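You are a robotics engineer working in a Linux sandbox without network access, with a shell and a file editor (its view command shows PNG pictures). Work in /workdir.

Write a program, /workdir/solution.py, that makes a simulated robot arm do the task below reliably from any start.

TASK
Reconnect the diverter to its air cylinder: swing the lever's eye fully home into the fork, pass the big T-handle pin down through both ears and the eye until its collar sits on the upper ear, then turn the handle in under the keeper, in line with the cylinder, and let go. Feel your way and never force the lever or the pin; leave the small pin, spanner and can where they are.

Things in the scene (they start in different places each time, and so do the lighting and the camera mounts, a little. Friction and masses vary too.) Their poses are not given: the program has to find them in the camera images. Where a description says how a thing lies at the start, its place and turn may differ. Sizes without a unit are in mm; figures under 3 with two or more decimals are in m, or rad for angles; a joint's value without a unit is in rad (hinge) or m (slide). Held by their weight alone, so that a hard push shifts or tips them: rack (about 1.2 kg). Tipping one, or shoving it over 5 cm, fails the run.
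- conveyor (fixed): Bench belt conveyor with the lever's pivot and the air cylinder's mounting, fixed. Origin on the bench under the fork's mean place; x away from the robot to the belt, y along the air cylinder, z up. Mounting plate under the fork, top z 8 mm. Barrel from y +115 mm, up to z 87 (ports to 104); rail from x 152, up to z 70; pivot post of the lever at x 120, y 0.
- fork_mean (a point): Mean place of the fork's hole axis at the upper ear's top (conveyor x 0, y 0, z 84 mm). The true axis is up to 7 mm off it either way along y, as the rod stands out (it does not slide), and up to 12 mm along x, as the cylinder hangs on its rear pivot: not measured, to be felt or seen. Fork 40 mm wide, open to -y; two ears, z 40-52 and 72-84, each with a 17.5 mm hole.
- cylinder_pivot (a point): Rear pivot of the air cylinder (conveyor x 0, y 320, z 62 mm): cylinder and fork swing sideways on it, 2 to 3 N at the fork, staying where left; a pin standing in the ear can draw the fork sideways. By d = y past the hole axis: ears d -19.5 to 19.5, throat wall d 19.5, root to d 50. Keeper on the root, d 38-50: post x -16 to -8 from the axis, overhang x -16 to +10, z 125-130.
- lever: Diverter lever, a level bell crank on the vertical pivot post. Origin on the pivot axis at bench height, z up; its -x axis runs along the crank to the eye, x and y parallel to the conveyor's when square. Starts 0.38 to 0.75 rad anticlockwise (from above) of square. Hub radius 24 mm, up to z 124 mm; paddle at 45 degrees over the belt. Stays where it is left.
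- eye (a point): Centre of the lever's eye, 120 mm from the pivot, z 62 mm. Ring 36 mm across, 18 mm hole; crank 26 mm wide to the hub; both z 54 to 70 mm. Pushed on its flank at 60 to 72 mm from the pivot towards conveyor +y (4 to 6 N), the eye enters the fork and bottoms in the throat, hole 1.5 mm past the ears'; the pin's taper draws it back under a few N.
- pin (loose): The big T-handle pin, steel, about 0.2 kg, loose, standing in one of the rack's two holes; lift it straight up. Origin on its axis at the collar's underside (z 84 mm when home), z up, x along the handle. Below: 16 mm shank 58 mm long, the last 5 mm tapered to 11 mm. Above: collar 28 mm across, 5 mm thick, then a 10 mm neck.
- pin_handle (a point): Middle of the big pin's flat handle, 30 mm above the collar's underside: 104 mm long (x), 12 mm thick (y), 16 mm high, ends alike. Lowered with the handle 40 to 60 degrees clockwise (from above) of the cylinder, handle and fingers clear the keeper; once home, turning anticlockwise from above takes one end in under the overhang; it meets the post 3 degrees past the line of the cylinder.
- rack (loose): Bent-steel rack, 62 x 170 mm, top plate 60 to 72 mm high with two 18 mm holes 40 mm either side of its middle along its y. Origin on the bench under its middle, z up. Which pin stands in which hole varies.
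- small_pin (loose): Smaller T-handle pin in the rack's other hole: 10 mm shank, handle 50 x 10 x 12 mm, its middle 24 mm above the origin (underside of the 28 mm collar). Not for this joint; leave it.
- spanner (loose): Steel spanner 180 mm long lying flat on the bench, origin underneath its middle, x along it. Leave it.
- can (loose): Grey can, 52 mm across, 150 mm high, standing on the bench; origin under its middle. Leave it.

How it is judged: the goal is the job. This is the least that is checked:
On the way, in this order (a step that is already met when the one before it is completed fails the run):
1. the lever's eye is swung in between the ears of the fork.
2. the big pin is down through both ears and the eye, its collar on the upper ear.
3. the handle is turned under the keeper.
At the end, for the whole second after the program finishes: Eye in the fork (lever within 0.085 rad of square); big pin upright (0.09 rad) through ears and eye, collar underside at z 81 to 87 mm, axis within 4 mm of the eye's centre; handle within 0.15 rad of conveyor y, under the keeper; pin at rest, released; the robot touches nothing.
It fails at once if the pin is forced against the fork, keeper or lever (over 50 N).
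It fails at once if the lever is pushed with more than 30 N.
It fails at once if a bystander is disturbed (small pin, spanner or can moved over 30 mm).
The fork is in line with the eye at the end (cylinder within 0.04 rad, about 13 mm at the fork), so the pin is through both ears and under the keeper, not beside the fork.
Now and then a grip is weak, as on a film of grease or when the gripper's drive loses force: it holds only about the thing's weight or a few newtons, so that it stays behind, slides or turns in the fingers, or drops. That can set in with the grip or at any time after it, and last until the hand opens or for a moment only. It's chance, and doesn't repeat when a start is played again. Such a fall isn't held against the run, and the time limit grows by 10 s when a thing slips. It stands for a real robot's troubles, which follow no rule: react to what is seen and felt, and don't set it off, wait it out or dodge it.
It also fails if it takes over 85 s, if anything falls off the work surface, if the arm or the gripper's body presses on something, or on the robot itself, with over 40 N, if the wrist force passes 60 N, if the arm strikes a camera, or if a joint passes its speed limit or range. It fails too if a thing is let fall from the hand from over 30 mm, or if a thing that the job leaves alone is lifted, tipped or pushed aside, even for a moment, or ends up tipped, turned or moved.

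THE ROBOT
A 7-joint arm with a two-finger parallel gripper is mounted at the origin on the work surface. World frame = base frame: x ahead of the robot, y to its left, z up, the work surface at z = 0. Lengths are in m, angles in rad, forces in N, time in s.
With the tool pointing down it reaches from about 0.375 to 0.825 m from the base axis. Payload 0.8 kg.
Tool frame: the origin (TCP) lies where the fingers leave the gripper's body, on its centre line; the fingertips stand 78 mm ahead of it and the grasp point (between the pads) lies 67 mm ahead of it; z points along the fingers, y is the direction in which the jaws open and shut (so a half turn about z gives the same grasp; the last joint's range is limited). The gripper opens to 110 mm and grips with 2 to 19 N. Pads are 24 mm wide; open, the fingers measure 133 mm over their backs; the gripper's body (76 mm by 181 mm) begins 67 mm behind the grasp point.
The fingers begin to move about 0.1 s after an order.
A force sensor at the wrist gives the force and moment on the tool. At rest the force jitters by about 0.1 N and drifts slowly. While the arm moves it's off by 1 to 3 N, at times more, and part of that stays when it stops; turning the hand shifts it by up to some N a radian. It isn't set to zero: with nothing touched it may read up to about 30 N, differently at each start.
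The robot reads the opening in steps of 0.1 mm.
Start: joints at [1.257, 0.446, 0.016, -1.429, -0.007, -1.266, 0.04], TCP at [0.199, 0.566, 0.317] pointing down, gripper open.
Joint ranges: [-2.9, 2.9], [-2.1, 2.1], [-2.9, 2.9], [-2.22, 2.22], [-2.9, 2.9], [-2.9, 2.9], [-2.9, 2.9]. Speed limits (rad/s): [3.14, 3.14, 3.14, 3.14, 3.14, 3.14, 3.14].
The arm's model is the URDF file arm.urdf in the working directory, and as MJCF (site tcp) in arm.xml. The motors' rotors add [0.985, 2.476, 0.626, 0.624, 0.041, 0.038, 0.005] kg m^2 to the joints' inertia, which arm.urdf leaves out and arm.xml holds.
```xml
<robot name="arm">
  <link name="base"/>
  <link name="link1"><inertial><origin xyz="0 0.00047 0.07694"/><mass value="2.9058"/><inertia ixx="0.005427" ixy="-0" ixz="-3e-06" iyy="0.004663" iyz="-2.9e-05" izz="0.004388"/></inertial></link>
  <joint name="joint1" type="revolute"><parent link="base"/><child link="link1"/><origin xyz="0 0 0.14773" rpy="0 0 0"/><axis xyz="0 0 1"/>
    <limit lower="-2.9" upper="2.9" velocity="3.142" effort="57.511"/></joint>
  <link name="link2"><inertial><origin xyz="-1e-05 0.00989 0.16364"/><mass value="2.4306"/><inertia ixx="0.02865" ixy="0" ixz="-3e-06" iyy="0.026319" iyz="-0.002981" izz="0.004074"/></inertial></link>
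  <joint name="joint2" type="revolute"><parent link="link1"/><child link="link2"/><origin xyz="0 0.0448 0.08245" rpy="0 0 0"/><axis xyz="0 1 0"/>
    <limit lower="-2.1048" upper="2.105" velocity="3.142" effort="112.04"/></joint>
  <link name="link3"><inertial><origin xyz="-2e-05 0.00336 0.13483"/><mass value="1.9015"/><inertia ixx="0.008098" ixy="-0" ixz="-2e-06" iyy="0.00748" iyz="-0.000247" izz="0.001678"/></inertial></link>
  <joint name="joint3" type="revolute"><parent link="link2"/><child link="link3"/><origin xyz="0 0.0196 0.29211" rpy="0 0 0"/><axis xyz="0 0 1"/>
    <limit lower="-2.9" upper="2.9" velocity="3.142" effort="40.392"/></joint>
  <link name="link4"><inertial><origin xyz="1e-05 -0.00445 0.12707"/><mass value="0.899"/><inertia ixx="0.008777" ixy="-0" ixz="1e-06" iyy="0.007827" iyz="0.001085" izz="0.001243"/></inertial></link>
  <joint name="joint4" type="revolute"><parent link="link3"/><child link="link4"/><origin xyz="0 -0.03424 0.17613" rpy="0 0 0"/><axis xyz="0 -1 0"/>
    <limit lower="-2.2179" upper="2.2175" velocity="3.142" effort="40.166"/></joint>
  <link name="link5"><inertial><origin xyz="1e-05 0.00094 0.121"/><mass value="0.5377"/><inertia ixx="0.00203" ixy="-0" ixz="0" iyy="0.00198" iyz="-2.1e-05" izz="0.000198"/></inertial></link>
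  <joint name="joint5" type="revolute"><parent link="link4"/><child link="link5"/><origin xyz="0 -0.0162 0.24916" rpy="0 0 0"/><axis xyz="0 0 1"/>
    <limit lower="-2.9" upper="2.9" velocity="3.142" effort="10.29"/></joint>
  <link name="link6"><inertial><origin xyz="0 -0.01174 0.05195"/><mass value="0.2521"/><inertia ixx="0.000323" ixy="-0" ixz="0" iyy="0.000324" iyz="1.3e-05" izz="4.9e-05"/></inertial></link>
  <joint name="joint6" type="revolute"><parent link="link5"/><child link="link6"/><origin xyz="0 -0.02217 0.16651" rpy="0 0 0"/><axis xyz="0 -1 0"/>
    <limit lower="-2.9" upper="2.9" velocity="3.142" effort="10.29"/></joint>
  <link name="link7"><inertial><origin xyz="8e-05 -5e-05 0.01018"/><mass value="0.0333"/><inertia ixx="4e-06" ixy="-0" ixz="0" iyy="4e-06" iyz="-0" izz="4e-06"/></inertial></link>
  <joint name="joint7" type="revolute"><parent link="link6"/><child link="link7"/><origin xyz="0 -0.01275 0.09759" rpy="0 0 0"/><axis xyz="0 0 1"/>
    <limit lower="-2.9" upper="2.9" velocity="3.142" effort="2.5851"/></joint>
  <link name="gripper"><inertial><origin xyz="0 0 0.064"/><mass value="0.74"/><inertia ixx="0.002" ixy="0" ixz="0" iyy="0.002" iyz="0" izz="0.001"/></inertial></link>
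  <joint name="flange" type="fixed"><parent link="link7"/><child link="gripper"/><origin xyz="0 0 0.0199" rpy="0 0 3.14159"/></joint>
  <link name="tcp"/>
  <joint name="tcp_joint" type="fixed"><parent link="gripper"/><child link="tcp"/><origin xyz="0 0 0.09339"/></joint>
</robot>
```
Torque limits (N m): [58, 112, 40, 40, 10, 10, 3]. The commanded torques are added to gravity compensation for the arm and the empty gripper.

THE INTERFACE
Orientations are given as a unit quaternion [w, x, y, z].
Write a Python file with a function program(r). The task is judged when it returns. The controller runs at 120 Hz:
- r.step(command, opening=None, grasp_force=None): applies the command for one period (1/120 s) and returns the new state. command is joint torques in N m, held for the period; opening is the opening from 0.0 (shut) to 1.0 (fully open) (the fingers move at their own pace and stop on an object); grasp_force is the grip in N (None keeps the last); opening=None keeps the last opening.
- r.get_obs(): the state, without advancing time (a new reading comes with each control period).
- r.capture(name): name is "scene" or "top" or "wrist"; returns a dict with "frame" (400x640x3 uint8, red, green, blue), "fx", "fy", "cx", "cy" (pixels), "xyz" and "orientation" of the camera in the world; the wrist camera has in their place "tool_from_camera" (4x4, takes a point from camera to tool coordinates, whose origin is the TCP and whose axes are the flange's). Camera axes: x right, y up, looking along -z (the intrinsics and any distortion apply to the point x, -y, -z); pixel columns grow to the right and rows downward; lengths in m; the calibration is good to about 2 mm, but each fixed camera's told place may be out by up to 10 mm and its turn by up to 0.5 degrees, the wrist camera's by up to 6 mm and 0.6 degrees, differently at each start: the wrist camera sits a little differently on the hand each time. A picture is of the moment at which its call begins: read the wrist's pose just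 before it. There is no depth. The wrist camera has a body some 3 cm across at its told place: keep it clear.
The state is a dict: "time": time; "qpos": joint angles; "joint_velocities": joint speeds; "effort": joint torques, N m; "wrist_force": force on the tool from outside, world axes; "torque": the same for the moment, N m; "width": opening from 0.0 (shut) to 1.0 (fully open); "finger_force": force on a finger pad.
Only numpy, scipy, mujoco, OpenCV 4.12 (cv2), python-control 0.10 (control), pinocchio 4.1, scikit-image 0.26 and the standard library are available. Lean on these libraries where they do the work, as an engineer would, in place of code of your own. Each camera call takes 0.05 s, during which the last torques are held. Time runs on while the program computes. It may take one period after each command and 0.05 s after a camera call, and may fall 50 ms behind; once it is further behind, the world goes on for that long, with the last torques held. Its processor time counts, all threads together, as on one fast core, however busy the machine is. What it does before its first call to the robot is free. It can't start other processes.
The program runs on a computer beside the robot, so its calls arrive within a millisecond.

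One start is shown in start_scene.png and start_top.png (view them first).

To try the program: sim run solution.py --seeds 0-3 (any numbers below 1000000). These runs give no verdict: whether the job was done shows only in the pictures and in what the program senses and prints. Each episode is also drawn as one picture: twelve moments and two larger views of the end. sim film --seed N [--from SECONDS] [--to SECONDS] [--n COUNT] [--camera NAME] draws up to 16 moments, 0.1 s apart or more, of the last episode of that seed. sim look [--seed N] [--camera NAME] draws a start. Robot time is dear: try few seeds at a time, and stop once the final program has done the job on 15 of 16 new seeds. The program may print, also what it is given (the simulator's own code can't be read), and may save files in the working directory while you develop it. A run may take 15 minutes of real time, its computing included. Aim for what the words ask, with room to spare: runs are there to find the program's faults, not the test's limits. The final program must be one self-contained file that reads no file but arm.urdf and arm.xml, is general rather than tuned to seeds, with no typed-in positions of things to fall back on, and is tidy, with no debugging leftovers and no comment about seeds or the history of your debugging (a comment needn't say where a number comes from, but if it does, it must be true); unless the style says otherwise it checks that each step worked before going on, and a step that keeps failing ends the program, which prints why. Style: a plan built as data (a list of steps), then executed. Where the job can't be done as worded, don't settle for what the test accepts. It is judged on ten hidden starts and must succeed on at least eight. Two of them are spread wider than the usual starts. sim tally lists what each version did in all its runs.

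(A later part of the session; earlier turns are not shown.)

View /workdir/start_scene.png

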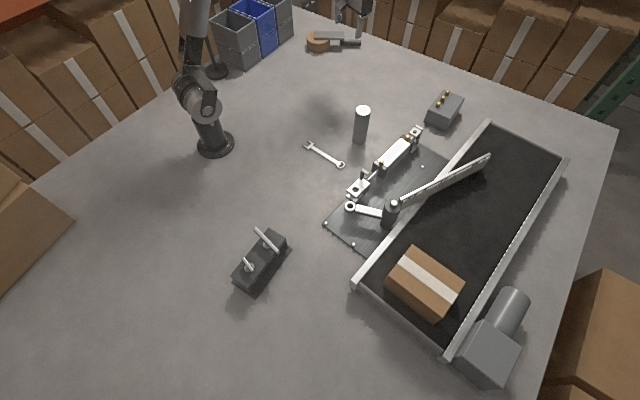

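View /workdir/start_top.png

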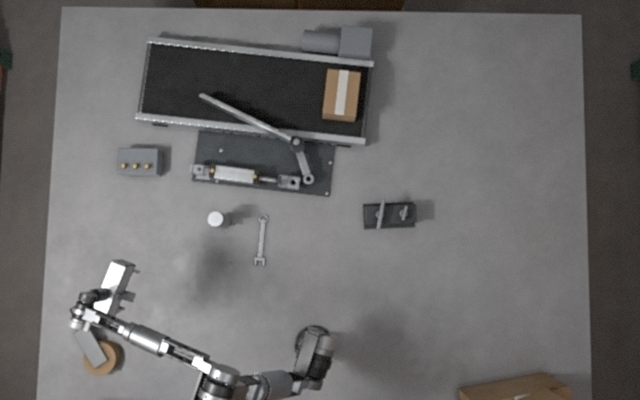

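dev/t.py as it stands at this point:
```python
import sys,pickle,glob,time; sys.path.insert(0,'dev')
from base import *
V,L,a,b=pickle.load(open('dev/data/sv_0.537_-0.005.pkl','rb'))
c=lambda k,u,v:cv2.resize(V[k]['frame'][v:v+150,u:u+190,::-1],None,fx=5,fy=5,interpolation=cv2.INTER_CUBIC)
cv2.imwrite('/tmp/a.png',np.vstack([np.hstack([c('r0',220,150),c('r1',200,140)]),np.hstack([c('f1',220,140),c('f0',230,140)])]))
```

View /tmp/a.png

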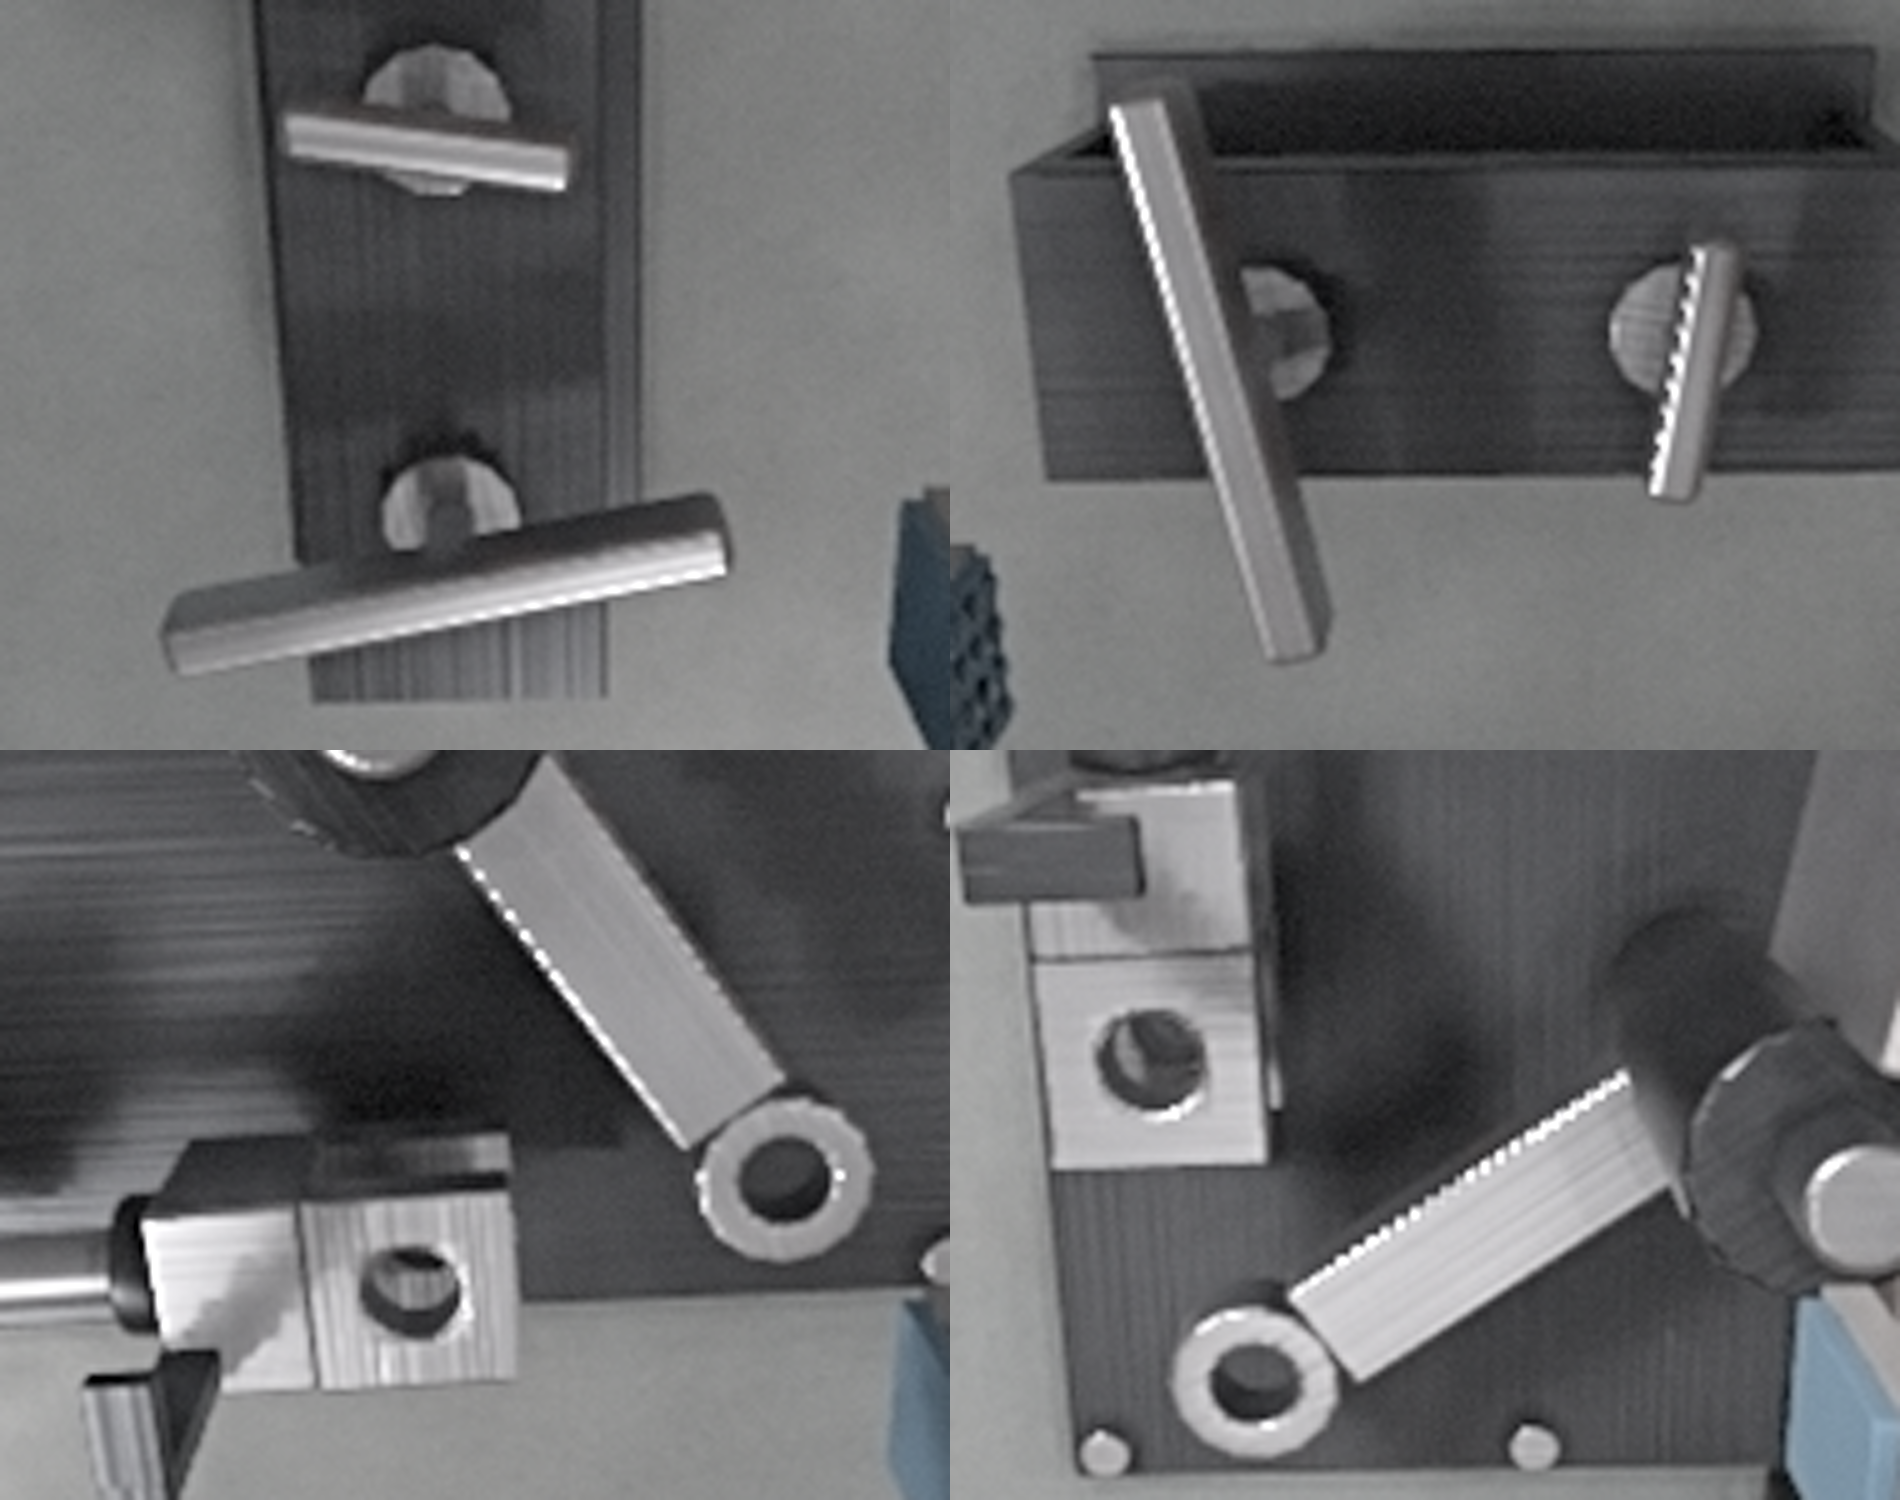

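```bash
cd /workdir; cat > dev/vis.py <<'E'
import cv2, numpy as np
from scipy.optimize import least_squares
from scipy.spatial.transform import Rotation
MM=1e-3
FLIP=np.diag([1.,-1,-1])
def pose(xyz=(0,0,0),yaw=0.):
    c,s=np.cos(yaw),np.sin(yaw)
    return np.array([[c,-s,0,xyz[0]],[s,c,0,xyz[1]],[0,0,1,xyz[2]],[0,0,0,1.]])
def screw(v):
    T=np.eye(4); T[:3,:3]=cv2.Rodrigues(np.asarray(v[3:],float))[0]; T[:3,3]=v[:3]; return T
def apply(T,p): return p@T[:3,:3].T+T[:3,3]
def line(a,b,step=3.):
    a,b=np.array(a,float),np.array(b,float); L=np.linalg.norm(b-a); n=max(2,int(L/step))
    u=(np.arange(n)[:,None]+.5)/n
    return np.hstack([(a+u*(b-a))*MM,np.tile((b-a)/L,(n,1))])
def circle(x,y,z,r,n=24,hole=False):
    a=np.arange(n)*2*np.pi/n; c,s,k=np.cos(a),np.sin(a),-1 if hole else 1
    return np.c_[(x+r*c)*MM,(y+r*s)*MM,0*a+z*MM,-k*s,k*c,0*a]
class View:
    def __init__(s,c):
        s.frame=c['frame']; s.f=np.array([c['fx'],c['fy']]); s.c=np.array([c['cx'],c['cy']])
        s.tool=np.eye(4); s.tool[:3,:3]=c['R']; s.tool[:3,3]=c['p']; s.mount=c['tool_from_camera']@np.diag([1.,-1,-1,1]); s.gap=c['width']*.11
        g=cv2.GaussianBlur(np.sqrt(cv2.cvtColor(s.frame,cv2.COLOR_RGB2GRAY).astype('f')),(0,0),.8)
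        s.grad=np.dstack([cv2.Sobel(g,-1,1,0),cv2.Sobel(g,-1,0,1)])/8
    def camera(s,cam): return s.tool@s.mount@screw(cam)
    def project(s,C,p):
        q=(p-C[:3,3])@C[:3,:3]; return q[...,:2]/q[...,2:]*s.f+s.c
    def slope(s,uv,n):
        u=uv.astype('f'); g=cv2.remap(s.grad,u[...,0],u[...,1],cv2.INTER_LINEAR)
        g=(g*n).sum(-1); return np.maximum(g,-.5*g)
    def edges(s,C,T,E):
        p=apply(T,E[:,:3]); uv=s.project(C,p); t=s.project(C,p+E[:,3:]@T[:3,:3].T*MM)-uv
        n=np.c_[t[:,1],-t[:,0]]/np.linalg.norm(t,axis=1)[:,None]
        return p,uv,n
def blocked(eye,p,lo,hi):
    d=p-eye; d=np.where(abs(d)<1e-9,1e-9,d); a,b=(np.array(lo)*MM-eye)/d,(np.array(hi)*MM-eye)/d
    near,far=np.minimum(a,b).max(1),np.maximum(a,b).min(1)
    return (near<far)&(near<.99)
def visible(v,C,p,uv):
    Ti=np.linalg.inv(v.tool); e,q=apply(Ti,C[:3,3]),apply(Ti,p); h=v.gap/2/MM
    ok=(uv>4).all(1)&(uv<[635,345]).all(1)
    for k in(1,-1):
        m=np.array([1,k,1])
        ok&=~blocked(e*m,q*m,(-14,h-2,50),(14,h+12,80))&~blocked(e*m,q*m,(-20,h,0),(20,h+22,52))
    return ok
def fit(est,views,parts,free,reaches=(5,3,2)):
    names=list(free); cut=np.cumsum([len(free[k]) for k in names])[:-1]
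    sig=np.concatenate([free[k] for k in names]); x0=np.concatenate([est[k] for k in names]); x=0*x0
    un=lambda x:{**est,**dict(zip(names,np.split(x0+x*sig,cut)))}
    for reach in reaches:
        e=un(x); M=[]; off=np.arange(-reach,reach+.1,.25); tot=np.zeros(len(parts))
        for v in views:
            C=v.camera(e['cam'])
            for k,(place,E) in enumerate(parts):
                p,uv,n=v.edges(C,place(e),E); ok=visible(v,C,p,uv)
                if not ok.any(): continue
                uv,n=uv[ok],n[ok]; tot[k]+=ok.sum()
                g=v.slope(uv[:,None]+off[:,None]*n[:,None],n[:,None])
                peak=np.zeros_like(g,bool); peak[:,1:-1]=(g[:,1:-1]>=g[:,2:])&(g[:,1:-1]>g[:,:-2])
                sc=g*peak*np.exp(-.5*(off/reach)**2); i=sc.argmax(1); w=np.clip(sc.max(1)/.5,0,1); good=w>.2
                M.append((v,k,E[ok][good,:3],n[good],((n*uv).sum(1)+off[i])[good],w[good]))
        def miss(x):
            e=un(x); T=[pl(e) for pl,_ in parts]; C={v:v.camera(e['cam']) for v in views}
            return [(v.project(C[v],apply(T[k],p))*n).sum(1)-d for v,k,p,n,d,w in M]
        W=np.concatenate([m[5] for m in M])**.5; s=reach/4
        def res(x):
            r=np.concatenate(miss(x)); return np.r_[W*np.sign(r)*s*np.sqrt(np.log1p((r/s)**2)),x]
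        x=least_squares(res,x,max_nfev=6,diff_step=None).x
    q=np.zeros(len(parts))
    for m,r in zip(M,miss(x)): q[m[1]]+=(abs(r)<1).sum()
    return un(x),q/np.maximum(tot,1)
def draw(est,v,parts,k=3):
    im=cv2.resize(v.frame[...,::-1],None,fx=k,fy=k,interpolation=cv2.INTER_CUBIC); C=v.camera(est['cam'])
    for pl,E in parts:
        p,uv,n=v.edges(C,pl(est),E); ok=visible(v,C,p,uv)
        for a,o in zip(uv,ok): cv2.circle(im,tuple(((a+.5)*k).astype(int).tolist()),1,(0,255,0) if o else (0,0,255),-1)
    return im
conv=lambda e:pose((*e['conv'][:2],0),e['conv'][2])
lever=lambda e:conv(e)@pose((.12,0,0),e['lever'][0])
fork=lambda e:conv(e)@pose((*e['fork'],0),np.arctan2(e['fork'][0],.32-e['fork'][1]))
LEVER=np.vstack([circle(-120,0,70,17.7,32),circle(-120,0,70,9.2,20,True),line((-98,-13,70),(-40,-13,70)),line((-40,13,70),(-98,13,70))])
FORK=np.vstack([circle(0,0,84,9,24,True),line((-19,-19.5,84),(19,-19.5,84),2),line((20,-19,84),(20,48,84),2),line((-20,30,84),(-20,-19,84),2)])
E
cat > dev/t.py <<'E'
import sys,pickle,glob,time; sys.path.insert(0,'dev')
from vis import *
V,L,a,b=pickle.load(open('dev/data/sv_0.537_-0.005.pkl','rb'))
vs=[View(V[k]) for k in('f0','f1','f2')]
est=dict(cam=np.zeros(6),conv=np.array(a[1:]),lever=np.array([.6]),fork=np.zeros(2))
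def hit(v,uv,z):
    C=v.camera(est['cam']); d=C[:3,:3]@np.r_[(np.array(uv)-v.c)/v.f,1]; return C[:3,3]+d*(z-C[2,3])/d[2]
def tri(uvs):
    A=np.zeros((3,3));B=np.zeros(3)
    for v,uv in zip(vs,uvs):
        if uv is None: continue
        C=v.camera(est['cam']); d=C[:3,:3]@np.r_[(np.array(uv)/1.5-.17-v.c)/v.f,1]; d/=np.linalg.norm(d); P=np.eye(3)-np.outer(d,d); A+=P;B+=P@C[:3,3]
    return np.linalg.solve(A,B)
eye=tri([(436,398),(565,337),(498,207)]); hole=tri([(404,303),(453,372),(525,329)]); cap=tri([(621,346),(443,193),(305,368)])
print(eye,hole,cap)
est['conv'][:2]=cap[:2]-.12*np.array([np.cos(a[3]),np.sin(a[3])]); est['lever'][0]=np.arctan2(*(cap-eye)[1::-1])-a[3]; est['fork']=apply(np.linalg.inv(conv(est)),hole)[:2]
est['cap']=np.array([cap[2]])
parts=[(lever,LEVER),(fork,FORK),(lambda e:conv(e)@pose((.12,0,e['cap'][0])),circle(0,0,0,10)),(conv,np.vstack([line((152,100,70),(152,-200,70),8),line((172,-200,70),(172,100,70),8)]))]
t=time.time()
est,q=fit(est,vs,parts,dict(cam=[.003]*3+[.005]*3,conv=[.02,.02,.05],lever=[.1],fork=[.01,.01],cap=[.01]),(8,5,3,2,2))
print(est,q,time.time()-t)
Ci=np.linalg.inv(conv(est))
for n,u in dict(b1=[(391,420),(614,363),(559,121)],b2=[(520,419),(622,228),(400,129)],b3=[None,(101,248),(440,564)],corner=[(383,428),(629,371),(571,108)],port=[(375,70),(251,395),(534,510)]).items(): print(n,apply(Ci,tri(u))*1e3)
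print('paddle',apply(Ci,tri([(636,305),(394,186),None]))*1e3)
cv2.imwrite('/tmp/a.png',np.vstack([draw(est,v,parts)[200:950,300:1700] for v in vs]))
pickle.dump(est,open('/tmp/est.pkl','wb'))
E
python dev/t.py
```

View /tmp/a.png

```text
[ 0.53289045 -0.0680267   0.07842206] [0.53298233 0.0047547  0.09342506] [ 0.63991465 -0.02209382  0.14900656]
{'cam': array([-0.00226114, -0.00461435,  0.00099435, -0.00369424,  0.00474749,
        0.00238486]), 'conv': array([ 0.52464065,  0.00090751, -0.19104523]), 'lever': array([0.59538884]), 'fork': array([0.00667424, 0.00608782]), 'cap': array([0.14160219])} [0.94814815 0.84       0.94827586 0.71084337] 0.20203351974487305
b1 [ -25.92659633 -118.88235341   13.48819616]
b2 [  83.71224917 -118.83509954   15.41685346]
b3 [ 86.51087178 268.82364801  14.5588704 ]
corner [ -33.84530016 -128.552431     12.95015768]
port [  4.14562595 129.76119809  98.97568004]
paddle [124.78789013  20.80905546 141.64383627]
```

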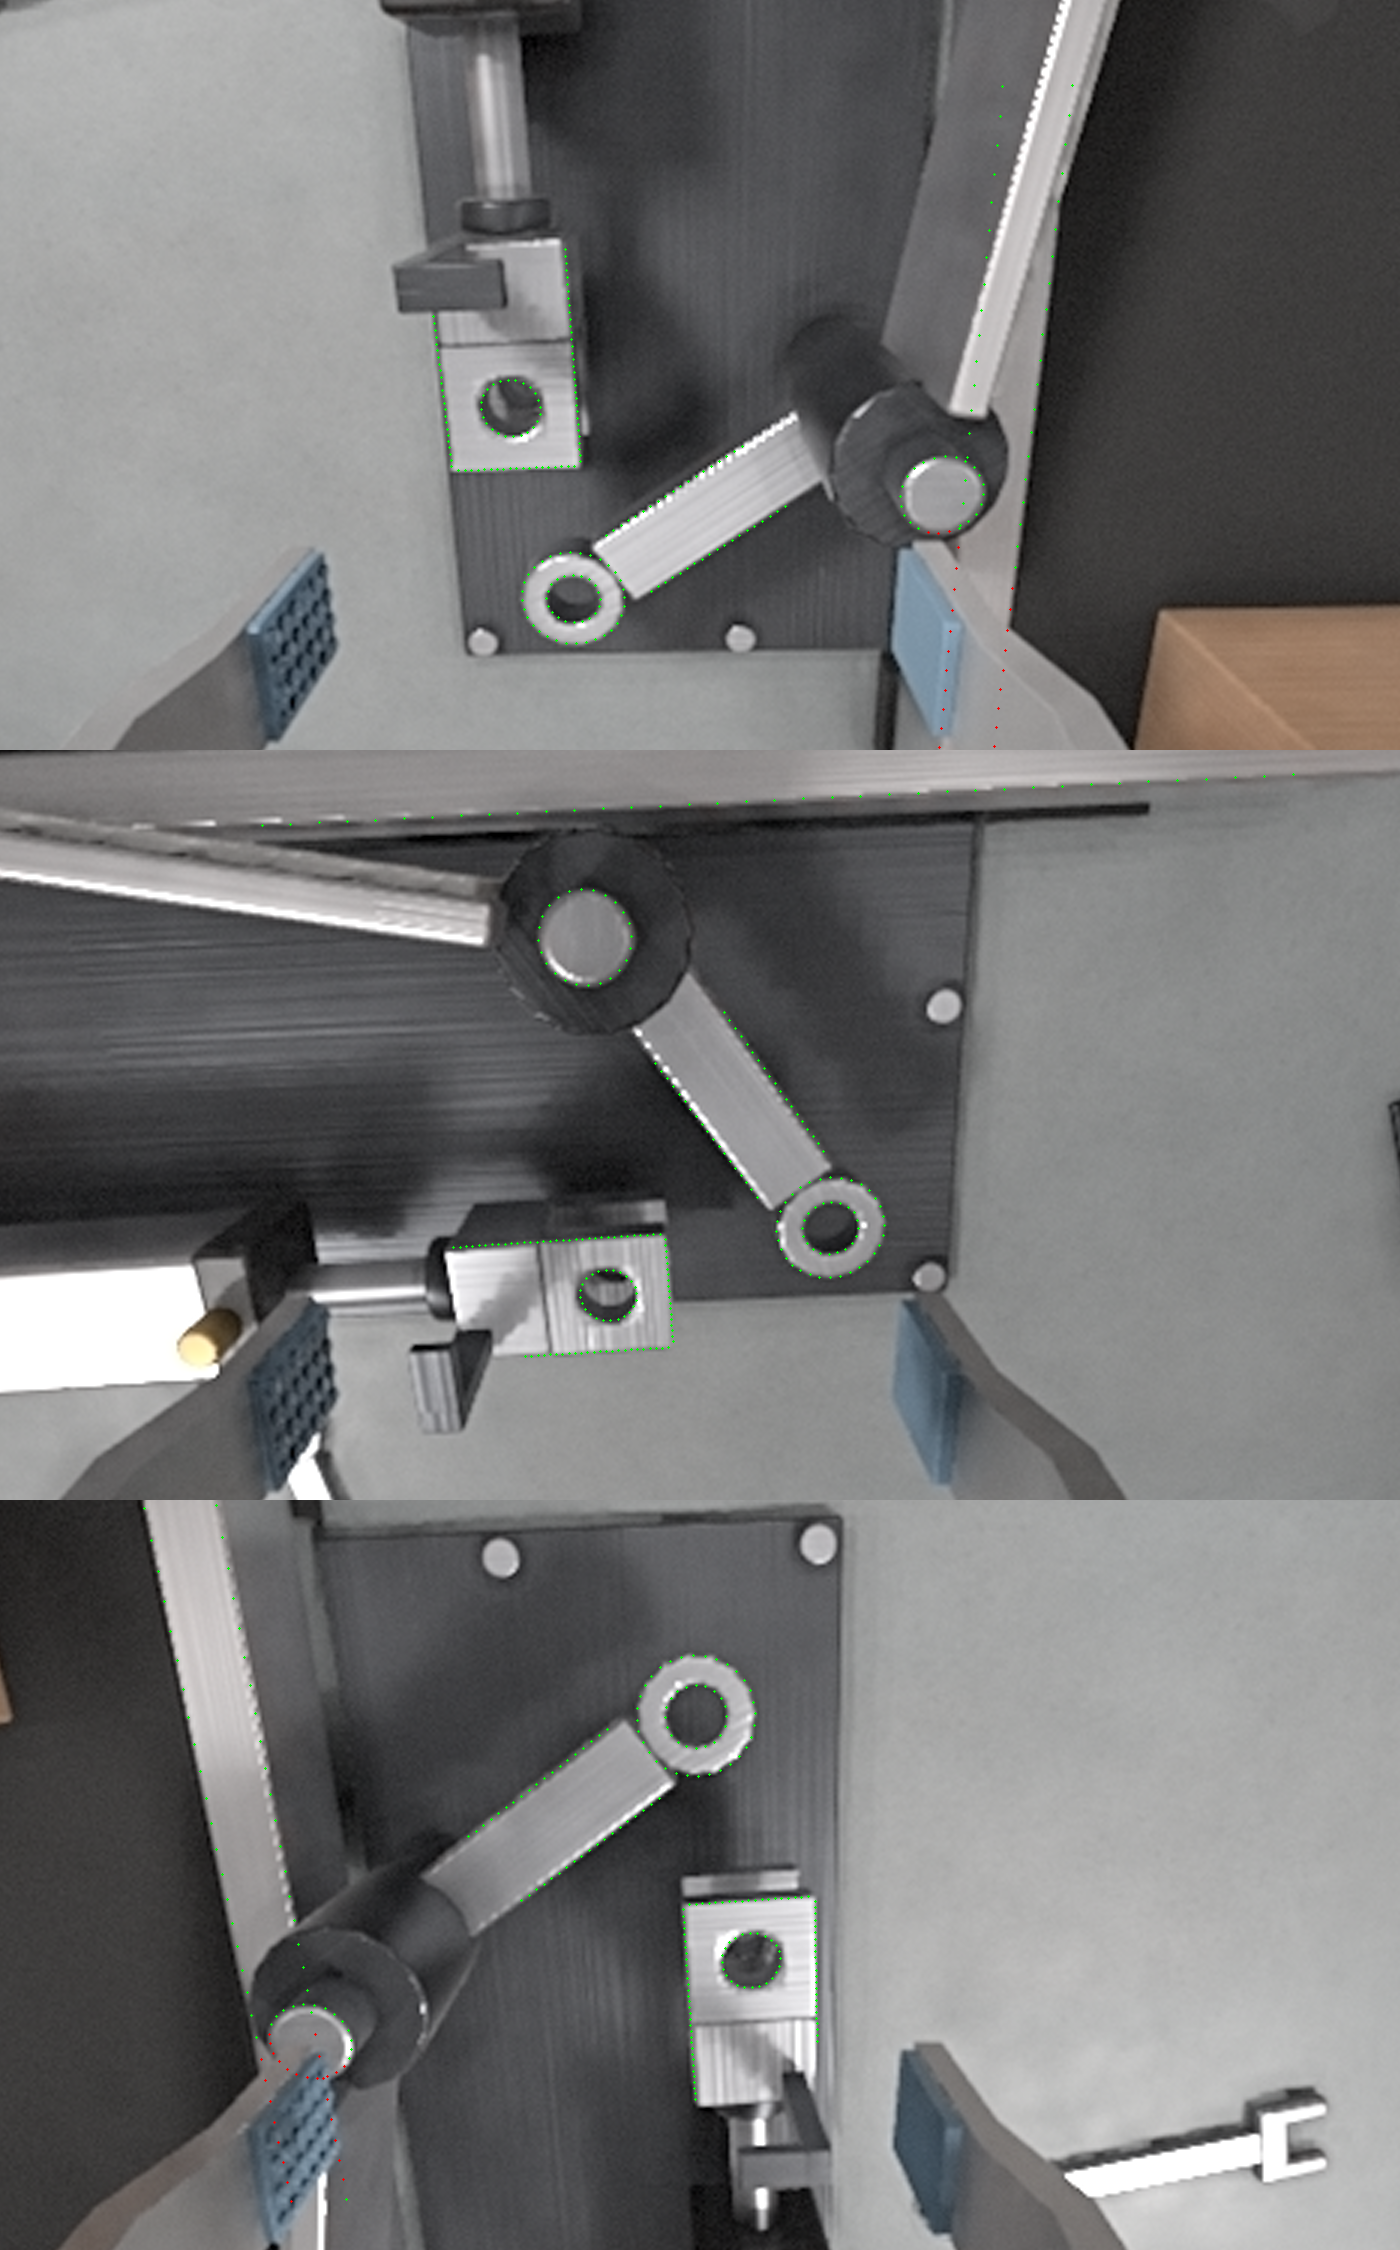

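```bash
cd /workdir; cat > solution.py <<'E'
"""Reconnect the diverter lever to its air cylinder with the big T-handle pin.

The fixed cameras tell roughly where the conveyor and the rack are. The wrist
camera then fits edge models of the parts, and its own mounting error with them.
Every move that may touch something is steered by the wrist force. The job itself
is the list PLAN near the end of the file.

Poses are 4x4 matrices in metres; shapes of parts are written in millimetres.
"""
from dataclasses import dataclass
from typing import Callable

import cv2
import mujoco
import numpy as np
from scipy.optimize import least_squares
from scipy.spatial.transform import Rotation

cv2.setNumThreads(1)

MM = 1e-3
DT = 1 / 120
HALF_TURN_X = np.diag([1.0, -1.0, -1.0, 1.0])

FINGERTIP = 78 * MM          # ahead of the TCP
GRASP_POINT = 66 * MM        # where the handle's middle is taken
STROKE = 110 * MM
GRIP = 19.0
EAR_TOP = 84 * MM
EYE_TOP = 70 * MM
RACK_TOP = 72 * MM
CRANK = 120 * MM
EYE_PAST_HOLE = 1.5 * MM     # when the eye has bottomed in the throat
CYLINDER = 320 * MM          # fork's mean place to the rear pivot
SHANK = 58 * MM
HANDLE = 30 * MM             # handle's middle above the collar's underside
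ENTRY_ANGLE = np.radians(50)  # handle clockwise of the cylinder while lowering
LOOK_HEIGHT = 0.255          # TCP height at which the fingers clear everything


class Failed(Exception):
    """A step did not achieve what it should."""


def require(condition, why):
    if not condition:
        raise Failed(why)


# ---------------------------------------------------------------- geometry

def pose(x=0.0, y=0.0, z=0.0, yaw=0.0):
    c, s = np.cos(yaw), np.sin(yaw)
    return np.array([[c, -s, 0, x], [s, c, 0, y], [0, 0, 1, z], [0, 0, 0, 1.0]])


def nudge(v):
    """Pose from a shift v[:3] and a rotation vector v[3:]."""
    T = pose(*v[:3])
    T[:3, :3] = cv2.Rodrigues(np.asarray(v[3:], float))[0]
    return T


def shifted(T, shift):
    return pose(*shift) @ T


def at_height(T, z):
    return shifted(T, (0, 0, z - T[2, 3]))


def apply(T, points):
    return np.asarray(points) @ T[:3, :3].T + T[:3, 3]


def yaw_of(T):
    return np.arctan2(T[1, 0], T[0, 0])


def tilt_of(T):
    return np.arccos(np.clip(T[2, 2], -1, 1))


def fold(angle):
    """An angle modulo a half turn, between -pi/2 and pi/2."""
    return (angle + np.pi / 2) % np.pi - np.pi / 2


def turn_between(A, B):
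    return Rotation.from_matrix(B[:3, :3] @ A[:3, :3].T).as_rotvec()


def hand_down(x, y, z, yaw):
    return pose(x, y, z, yaw) @ HALF_TURN_X


def ease(t):
    return t ** 3 * (10 - 15 * t + 6 * t * t)


# ---------------------------------------------------------------- arm

class Arm:
    """Computed-torque servo that follows a stream of TCP poses."""

    BANDWIDTH = 32.0
    EXTRA_STIFFNESS = np.array([0, 0, 0, 0, 25, 25, 10.0])
    DRY_FRICTION = np.array([2.3, 5.3, 1.8, 2.6, 0.53, 0.36, 0.13])
    VISCOUS_FRICTION = np.array([1.5, 1.5, 1.5, 1.5, 0.3, 0.3, 0.15])
    TORQUE_LIMIT = np.array([58, 112, 40, 40, 10, 10, 3.0])
    MOVING = [0, 1, 3, 4, 5, 6]  # the redundant third joint stays where it is

    def __init__(self, robot):
        self.model = mujoco.MjModel.from_xml_path("arm.xml")
        self.model.opt.gravity[:] = 0
        self.data = mujoco.MjData(self.model)
        self.robot = robot
        self.obs = robot.get_obs()
        self.q_goal = self.obs["qpos"].copy()
        self.v_goal = np.zeros(7)
        self.integral = np.zeros(7)
        self.friction = 0.8 * self.DRY_FRICTION
        self.goal = self.tool()
        self.raw_force = self.obs["wrist_force"].copy()
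        self.force_zero = self.raw_force.copy()
        self.raw_twist = self.twist_zero = self.obs["torque"][2]

    def kinematics(self, q):
        self.data.qpos[:] = q
        mujoco.mj_kinematics(self.model, self.data)
        mujoco.mj_comPos(self.model, self.data)
        T, J = pose(*self.data.site_xpos[0]), np.zeros((6, 7))
        T[:3, :3] = self.data.site_xmat[0].reshape(3, 3)
        mujoco.mj_jacSite(self.model, self.data, J[:3], J[3:], 0)
        return T, J

    def tool(self):
        return self.kinematics(self.obs["qpos"])[0]

    @property
    def force(self):
        return self.raw_force - self.force_zero

    @property
    def twist(self):
        return self.raw_twist - self.twist_zero

    @property
    def gap(self):
        return self.obs["width"] * STROKE

    def send(self, torque, **hand):
        self.obs = self.robot.step(np.clip(torque, -self.TORQUE_LIMIT, self.TORQUE_LIMIT), **hand)
        self.raw_force += 0.4 * (self.obs["wrist_force"] - self.raw_force)
        self.raw_twist += 0.4 * (self.obs["torque"][2] - self.raw_twist)

    def follow(self, goal, **hand):
        """Servo towards a TCP pose for one period."""
        q = self.q_goal.copy()
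        for _ in range(2):
            T, J = self.kinematics(q)
            J = J[:, self.MOVING]
            miss = np.r_[goal[:3, 3] - T[:3, 3], turn_between(T, goal)]
            q[self.MOVING] += np.linalg.solve(J.T @ J + 1e-5 * np.eye(6), J.T @ miss)
        v = (q - self.q_goal) / DT
        require(abs(v).max() < 2.8 and np.all(abs(q) < self.model.jnt_range[:, 1] - 0.03),
                "the move is beyond the arm's reach")
        error = self.q_goal - self.obs["qpos"]
        v_error = (v + self.v_goal) / 2 - self.obs["joint_velocities"]

        self.data.qpos[:], self.data.qvel[:] = self.obs["qpos"], self.obs["joint_velocities"]
        mujoco.mj_forward(self.model, self.data)
        w, spring, dynamic = self.BANDWIDTH, np.zeros(7), np.zeros(7)
        mujoco.mj_mulM(self.model, self.data, spring, w * w * error)
        mujoco.mj_mulM(self.model, self.data, dynamic,
                       np.clip((v - self.v_goal) / DT, -15, 15) + 1.7 * w * v_error)
        spring += self.EXTRA_STIFFNESS * error
        self.integral = np.clip(self.integral + 5 * DT * spring,
                                -self.DRY_FRICTION, self.DRY_FRICTION)
        sliding = np.clip(v / 0.004 + error / 0.001, -1, 1)
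        torque = (spring + dynamic + self.data.qfrc_bias + self.integral
                  + self.friction * sliding + self.VISCOUS_FRICTION * v)
        self.goal, self.q_goal, self.v_goal = goal, q, v
        self.send(torque, **hand)

    def hold(self, seconds, **hand):
        for _ in range(round(seconds / DT)):
            self.follow(self.goal, **hand)

    def tare(self):
        self.hold(0.1)
        readings = []
        for _ in range(14):
            self.follow(self.goal)
            readings.append(np.r_[self.obs["wrist_force"], self.obs["torque"][2]])
        *force, self.twist_zero = np.mean(readings, axis=0)
        self.force_zero = np.array(force)

    def relax(self):
        """Stop pressing: take the present joint angles as the goal."""
        self.q_goal, self.v_goal = self.obs["qpos"].copy(), np.zeros(7)
        self.integral[:] = 0
        self.goal = self.tool()

    def move(self, goal, speed=0.3, limit=15.0, watch=None):
        """Smooth straight move; it fails if the wrist force changes by over `limit`."""
        start, before = self.goal, self.raw_force.copy()
        shift, turn = goal[:3, 3] - start[:3, 3], turn_between(start, goal)
        length, angle = np.linalg.norm(shift), np.linalg.norm(turn)
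        seconds = max(length / speed, angle / 1.15, 2 * length ** 0.5, 0.7 * angle ** 0.5, 0.1)
        for u in ease(np.linspace(0, 1, round(seconds / DT) + 1)[1:]):
            T = pose(*(start[:3, 3] + u * shift))
            T[:3, :3] = cv2.Rodrigues(u * turn)[0] @ start[:3, :3]
            self.follow(T)
            if np.linalg.norm(self.raw_force - before) > limit:
                self.relax()
                raise Failed("the hand met something on its way")
            if watch:
                watch()

    def travel(self, goal):
        """Go to a pose by way of a height at which the empty hand clears everything."""
        if self.goal[2, 3] < LOOK_HEIGHT - 5 * MM:
            self.move(at_height(self.goal, LOOK_HEIGHT), limit=25)
        self.move(at_height(goal, max(goal[2, 3], LOOK_HEIGHT)))

    def set_gap(self, gap, wait=True, force=GRIP):
        self.follow(self.goal, opening=gap / STROKE, grasp_force=force)
        if wait:
            self.wait_for_fingers()

    def wait_for_fingers(self):
        self.hold(0.15)
        for _ in range(30):
            before = self.gap
            self.hold(0.06)
            if abs(self.gap - before) < 0.15 * MM:
                break

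    def rest(self):
        """Leave the arm to its joint friction, as it must be while the program computes."""
        self.hold(0.12)
        self.integral[:] = 0
        self.send(np.zeros(7))

    def look(self, camera="wrist"):
        self.rest()
        tool = self.tool()
        return View(self.robot.capture(camera), tool, self.gap)

    def wake(self):
        self.obs = self.robot.get_obs()
E
cat > dev/fake.py <<'E'
import sys; sys.path.insert(0,'/workdir')
import numpy as np, mujoco, solution as S
class R:
    def __init__(s,k,delay):
        s.m=mujoco.MjModel.from_xml_path('arm.xml'); s.m.opt.gravity[:]=0; s.m.opt.timestep=1/600; s.m.opt.integrator=3
        s.m.dof_frictionloss[:]=S.Arm.DRY_FRICTION*k; s.m.dof_damping[:]=S.Arm.VISCOUS_FRICTION*k; s.m.dof_solimp[:,:2]=.999; s.m.dof_solref[:,0]=.004
        s.d=mujoco.MjData(s.m); s.d.qpos[:]=[1.257,.446,.016,-1.429,-.007,-1.266,.04]; s.Q=[np.zeros(7)]*delay
    def get_obs(s): return dict(time=s.d.time,qpos=s.d.qpos+np.random.randn(7)*2e-5,joint_velocities=s.d.qvel+np.random.randn(7)*8e-4,wrist_force=np.zeros(3),torque=np.zeros(3),width=1)
    def step(s,t,**k):
        s.Q.append(t); s.d.qfrc_applied[:]=s.Q.pop(0); mujoco.mj_step(s.m,s.d,5); return s.get_obs()
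for delay in(0,1):
  for k in(.5,.75,1,1.4):
    A=S.Arm(R(k,delay)); E=[]
    def w(): T=A.tool(); E.append([np.linalg.norm(S.apply(T,[0,0,.15])-S.apply(A.goal,[0,0,.15]))*1e3,abs(S.turn_between(T,A.goal)[2])*1e3])
    out=[]
    for g,sp in[((.53,0,.25,1.4),.3),((.53,0.03,.25,0),.3),((.53,0.03,.18,0),.03),((.54,0.03,.18,0),.01)]:
        E.clear(); A.move(S.hand_down(*g),sp,watch=w); m=np.max(E,0); A.hold(.2); E.clear(); v=0
        for i in range(30): A.hold(S.DT); w(); v=max(v,abs(A.obs['joint_velocities']).max())
        out.append(np.round([*m,*np.max(E,0),v],2).tolist())
    print(delay,k,out)
E
python dev/fake.py
```

```text
0 0.5 [[0.69, 2.38, 0.2, 0.91, 0.01], [0.35, 4.9, 0.1, 0.91, 0.01], [0.38, 0.76, 0.19, 0.24, 0.0], [0.41, 0.45, 0.09, 0.59, 0.0]]
0 0.75 [[0.2, 0.96, 0.2, 0.71, 0.0], [0.24, 2.29, 0.11, 0.76, 0.01], [0.35, 0.62, 0.2, 0.23, 0.0], [0.44, 1.12, 0.1, 0.64, 0.0]]
0 1 [[0.55, 1.23, 0.23, 0.34, 0.0], [0.25, 2.6, 0.13, 0.26, 0.0], [0.53, 0.44, 0.18, 0.31, 0.0], [0.88, 0.95, 0.11, 1.22, 0.0]]
0 1.4 [[1.27, 3.5, 0.27, 0.35, 0.0], [0.51, 7.06, 0.15, 2.24, 0.0], [1.06, 2.23, 0.18, 0.18, 0.0], [1.66, 0.43, 0.26, 0.62, 0.0]]
1 0.5 [[0.75, 3.16, 0.21, 0.86, 0.0], [0.34, 4.99, 0.11, 0.86, 0.01], [0.4, 0.7, 0.17, 0.25, 0.0], [0.43, 0.3, 0.11, 0.5, 0.0]]
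1 0.75 [[0.22, 0.95, 0.21, 0.8, 0.0], [0.23, 2.3, 0.11, 0.8, 0.0], [0.31, 0.72, 0.17, 0.19, 0.0], [0.36, 1.14, 0.11, 0.68, 0.01]]
1 1 [[0.57, 1.37, 0.22, 0.37, 0.0], [0.23, 3.4, 0.12, 0.24, 0.0], [0.53, 0.52, 0.18, 0.24, 0.0], [0.9, 1.0, 0.11, 1.26, 0.0]]
1 1.4 [[1.3, 3.94, 0.25, 0.3, 0.0], [0.58, 8.22, 0.16, 2.1, 0.0], [1.13, 2.09, 0.19, 0.17, 0.0], [1.65, 0.48, 0.21, 0.62, 0.0]]
```

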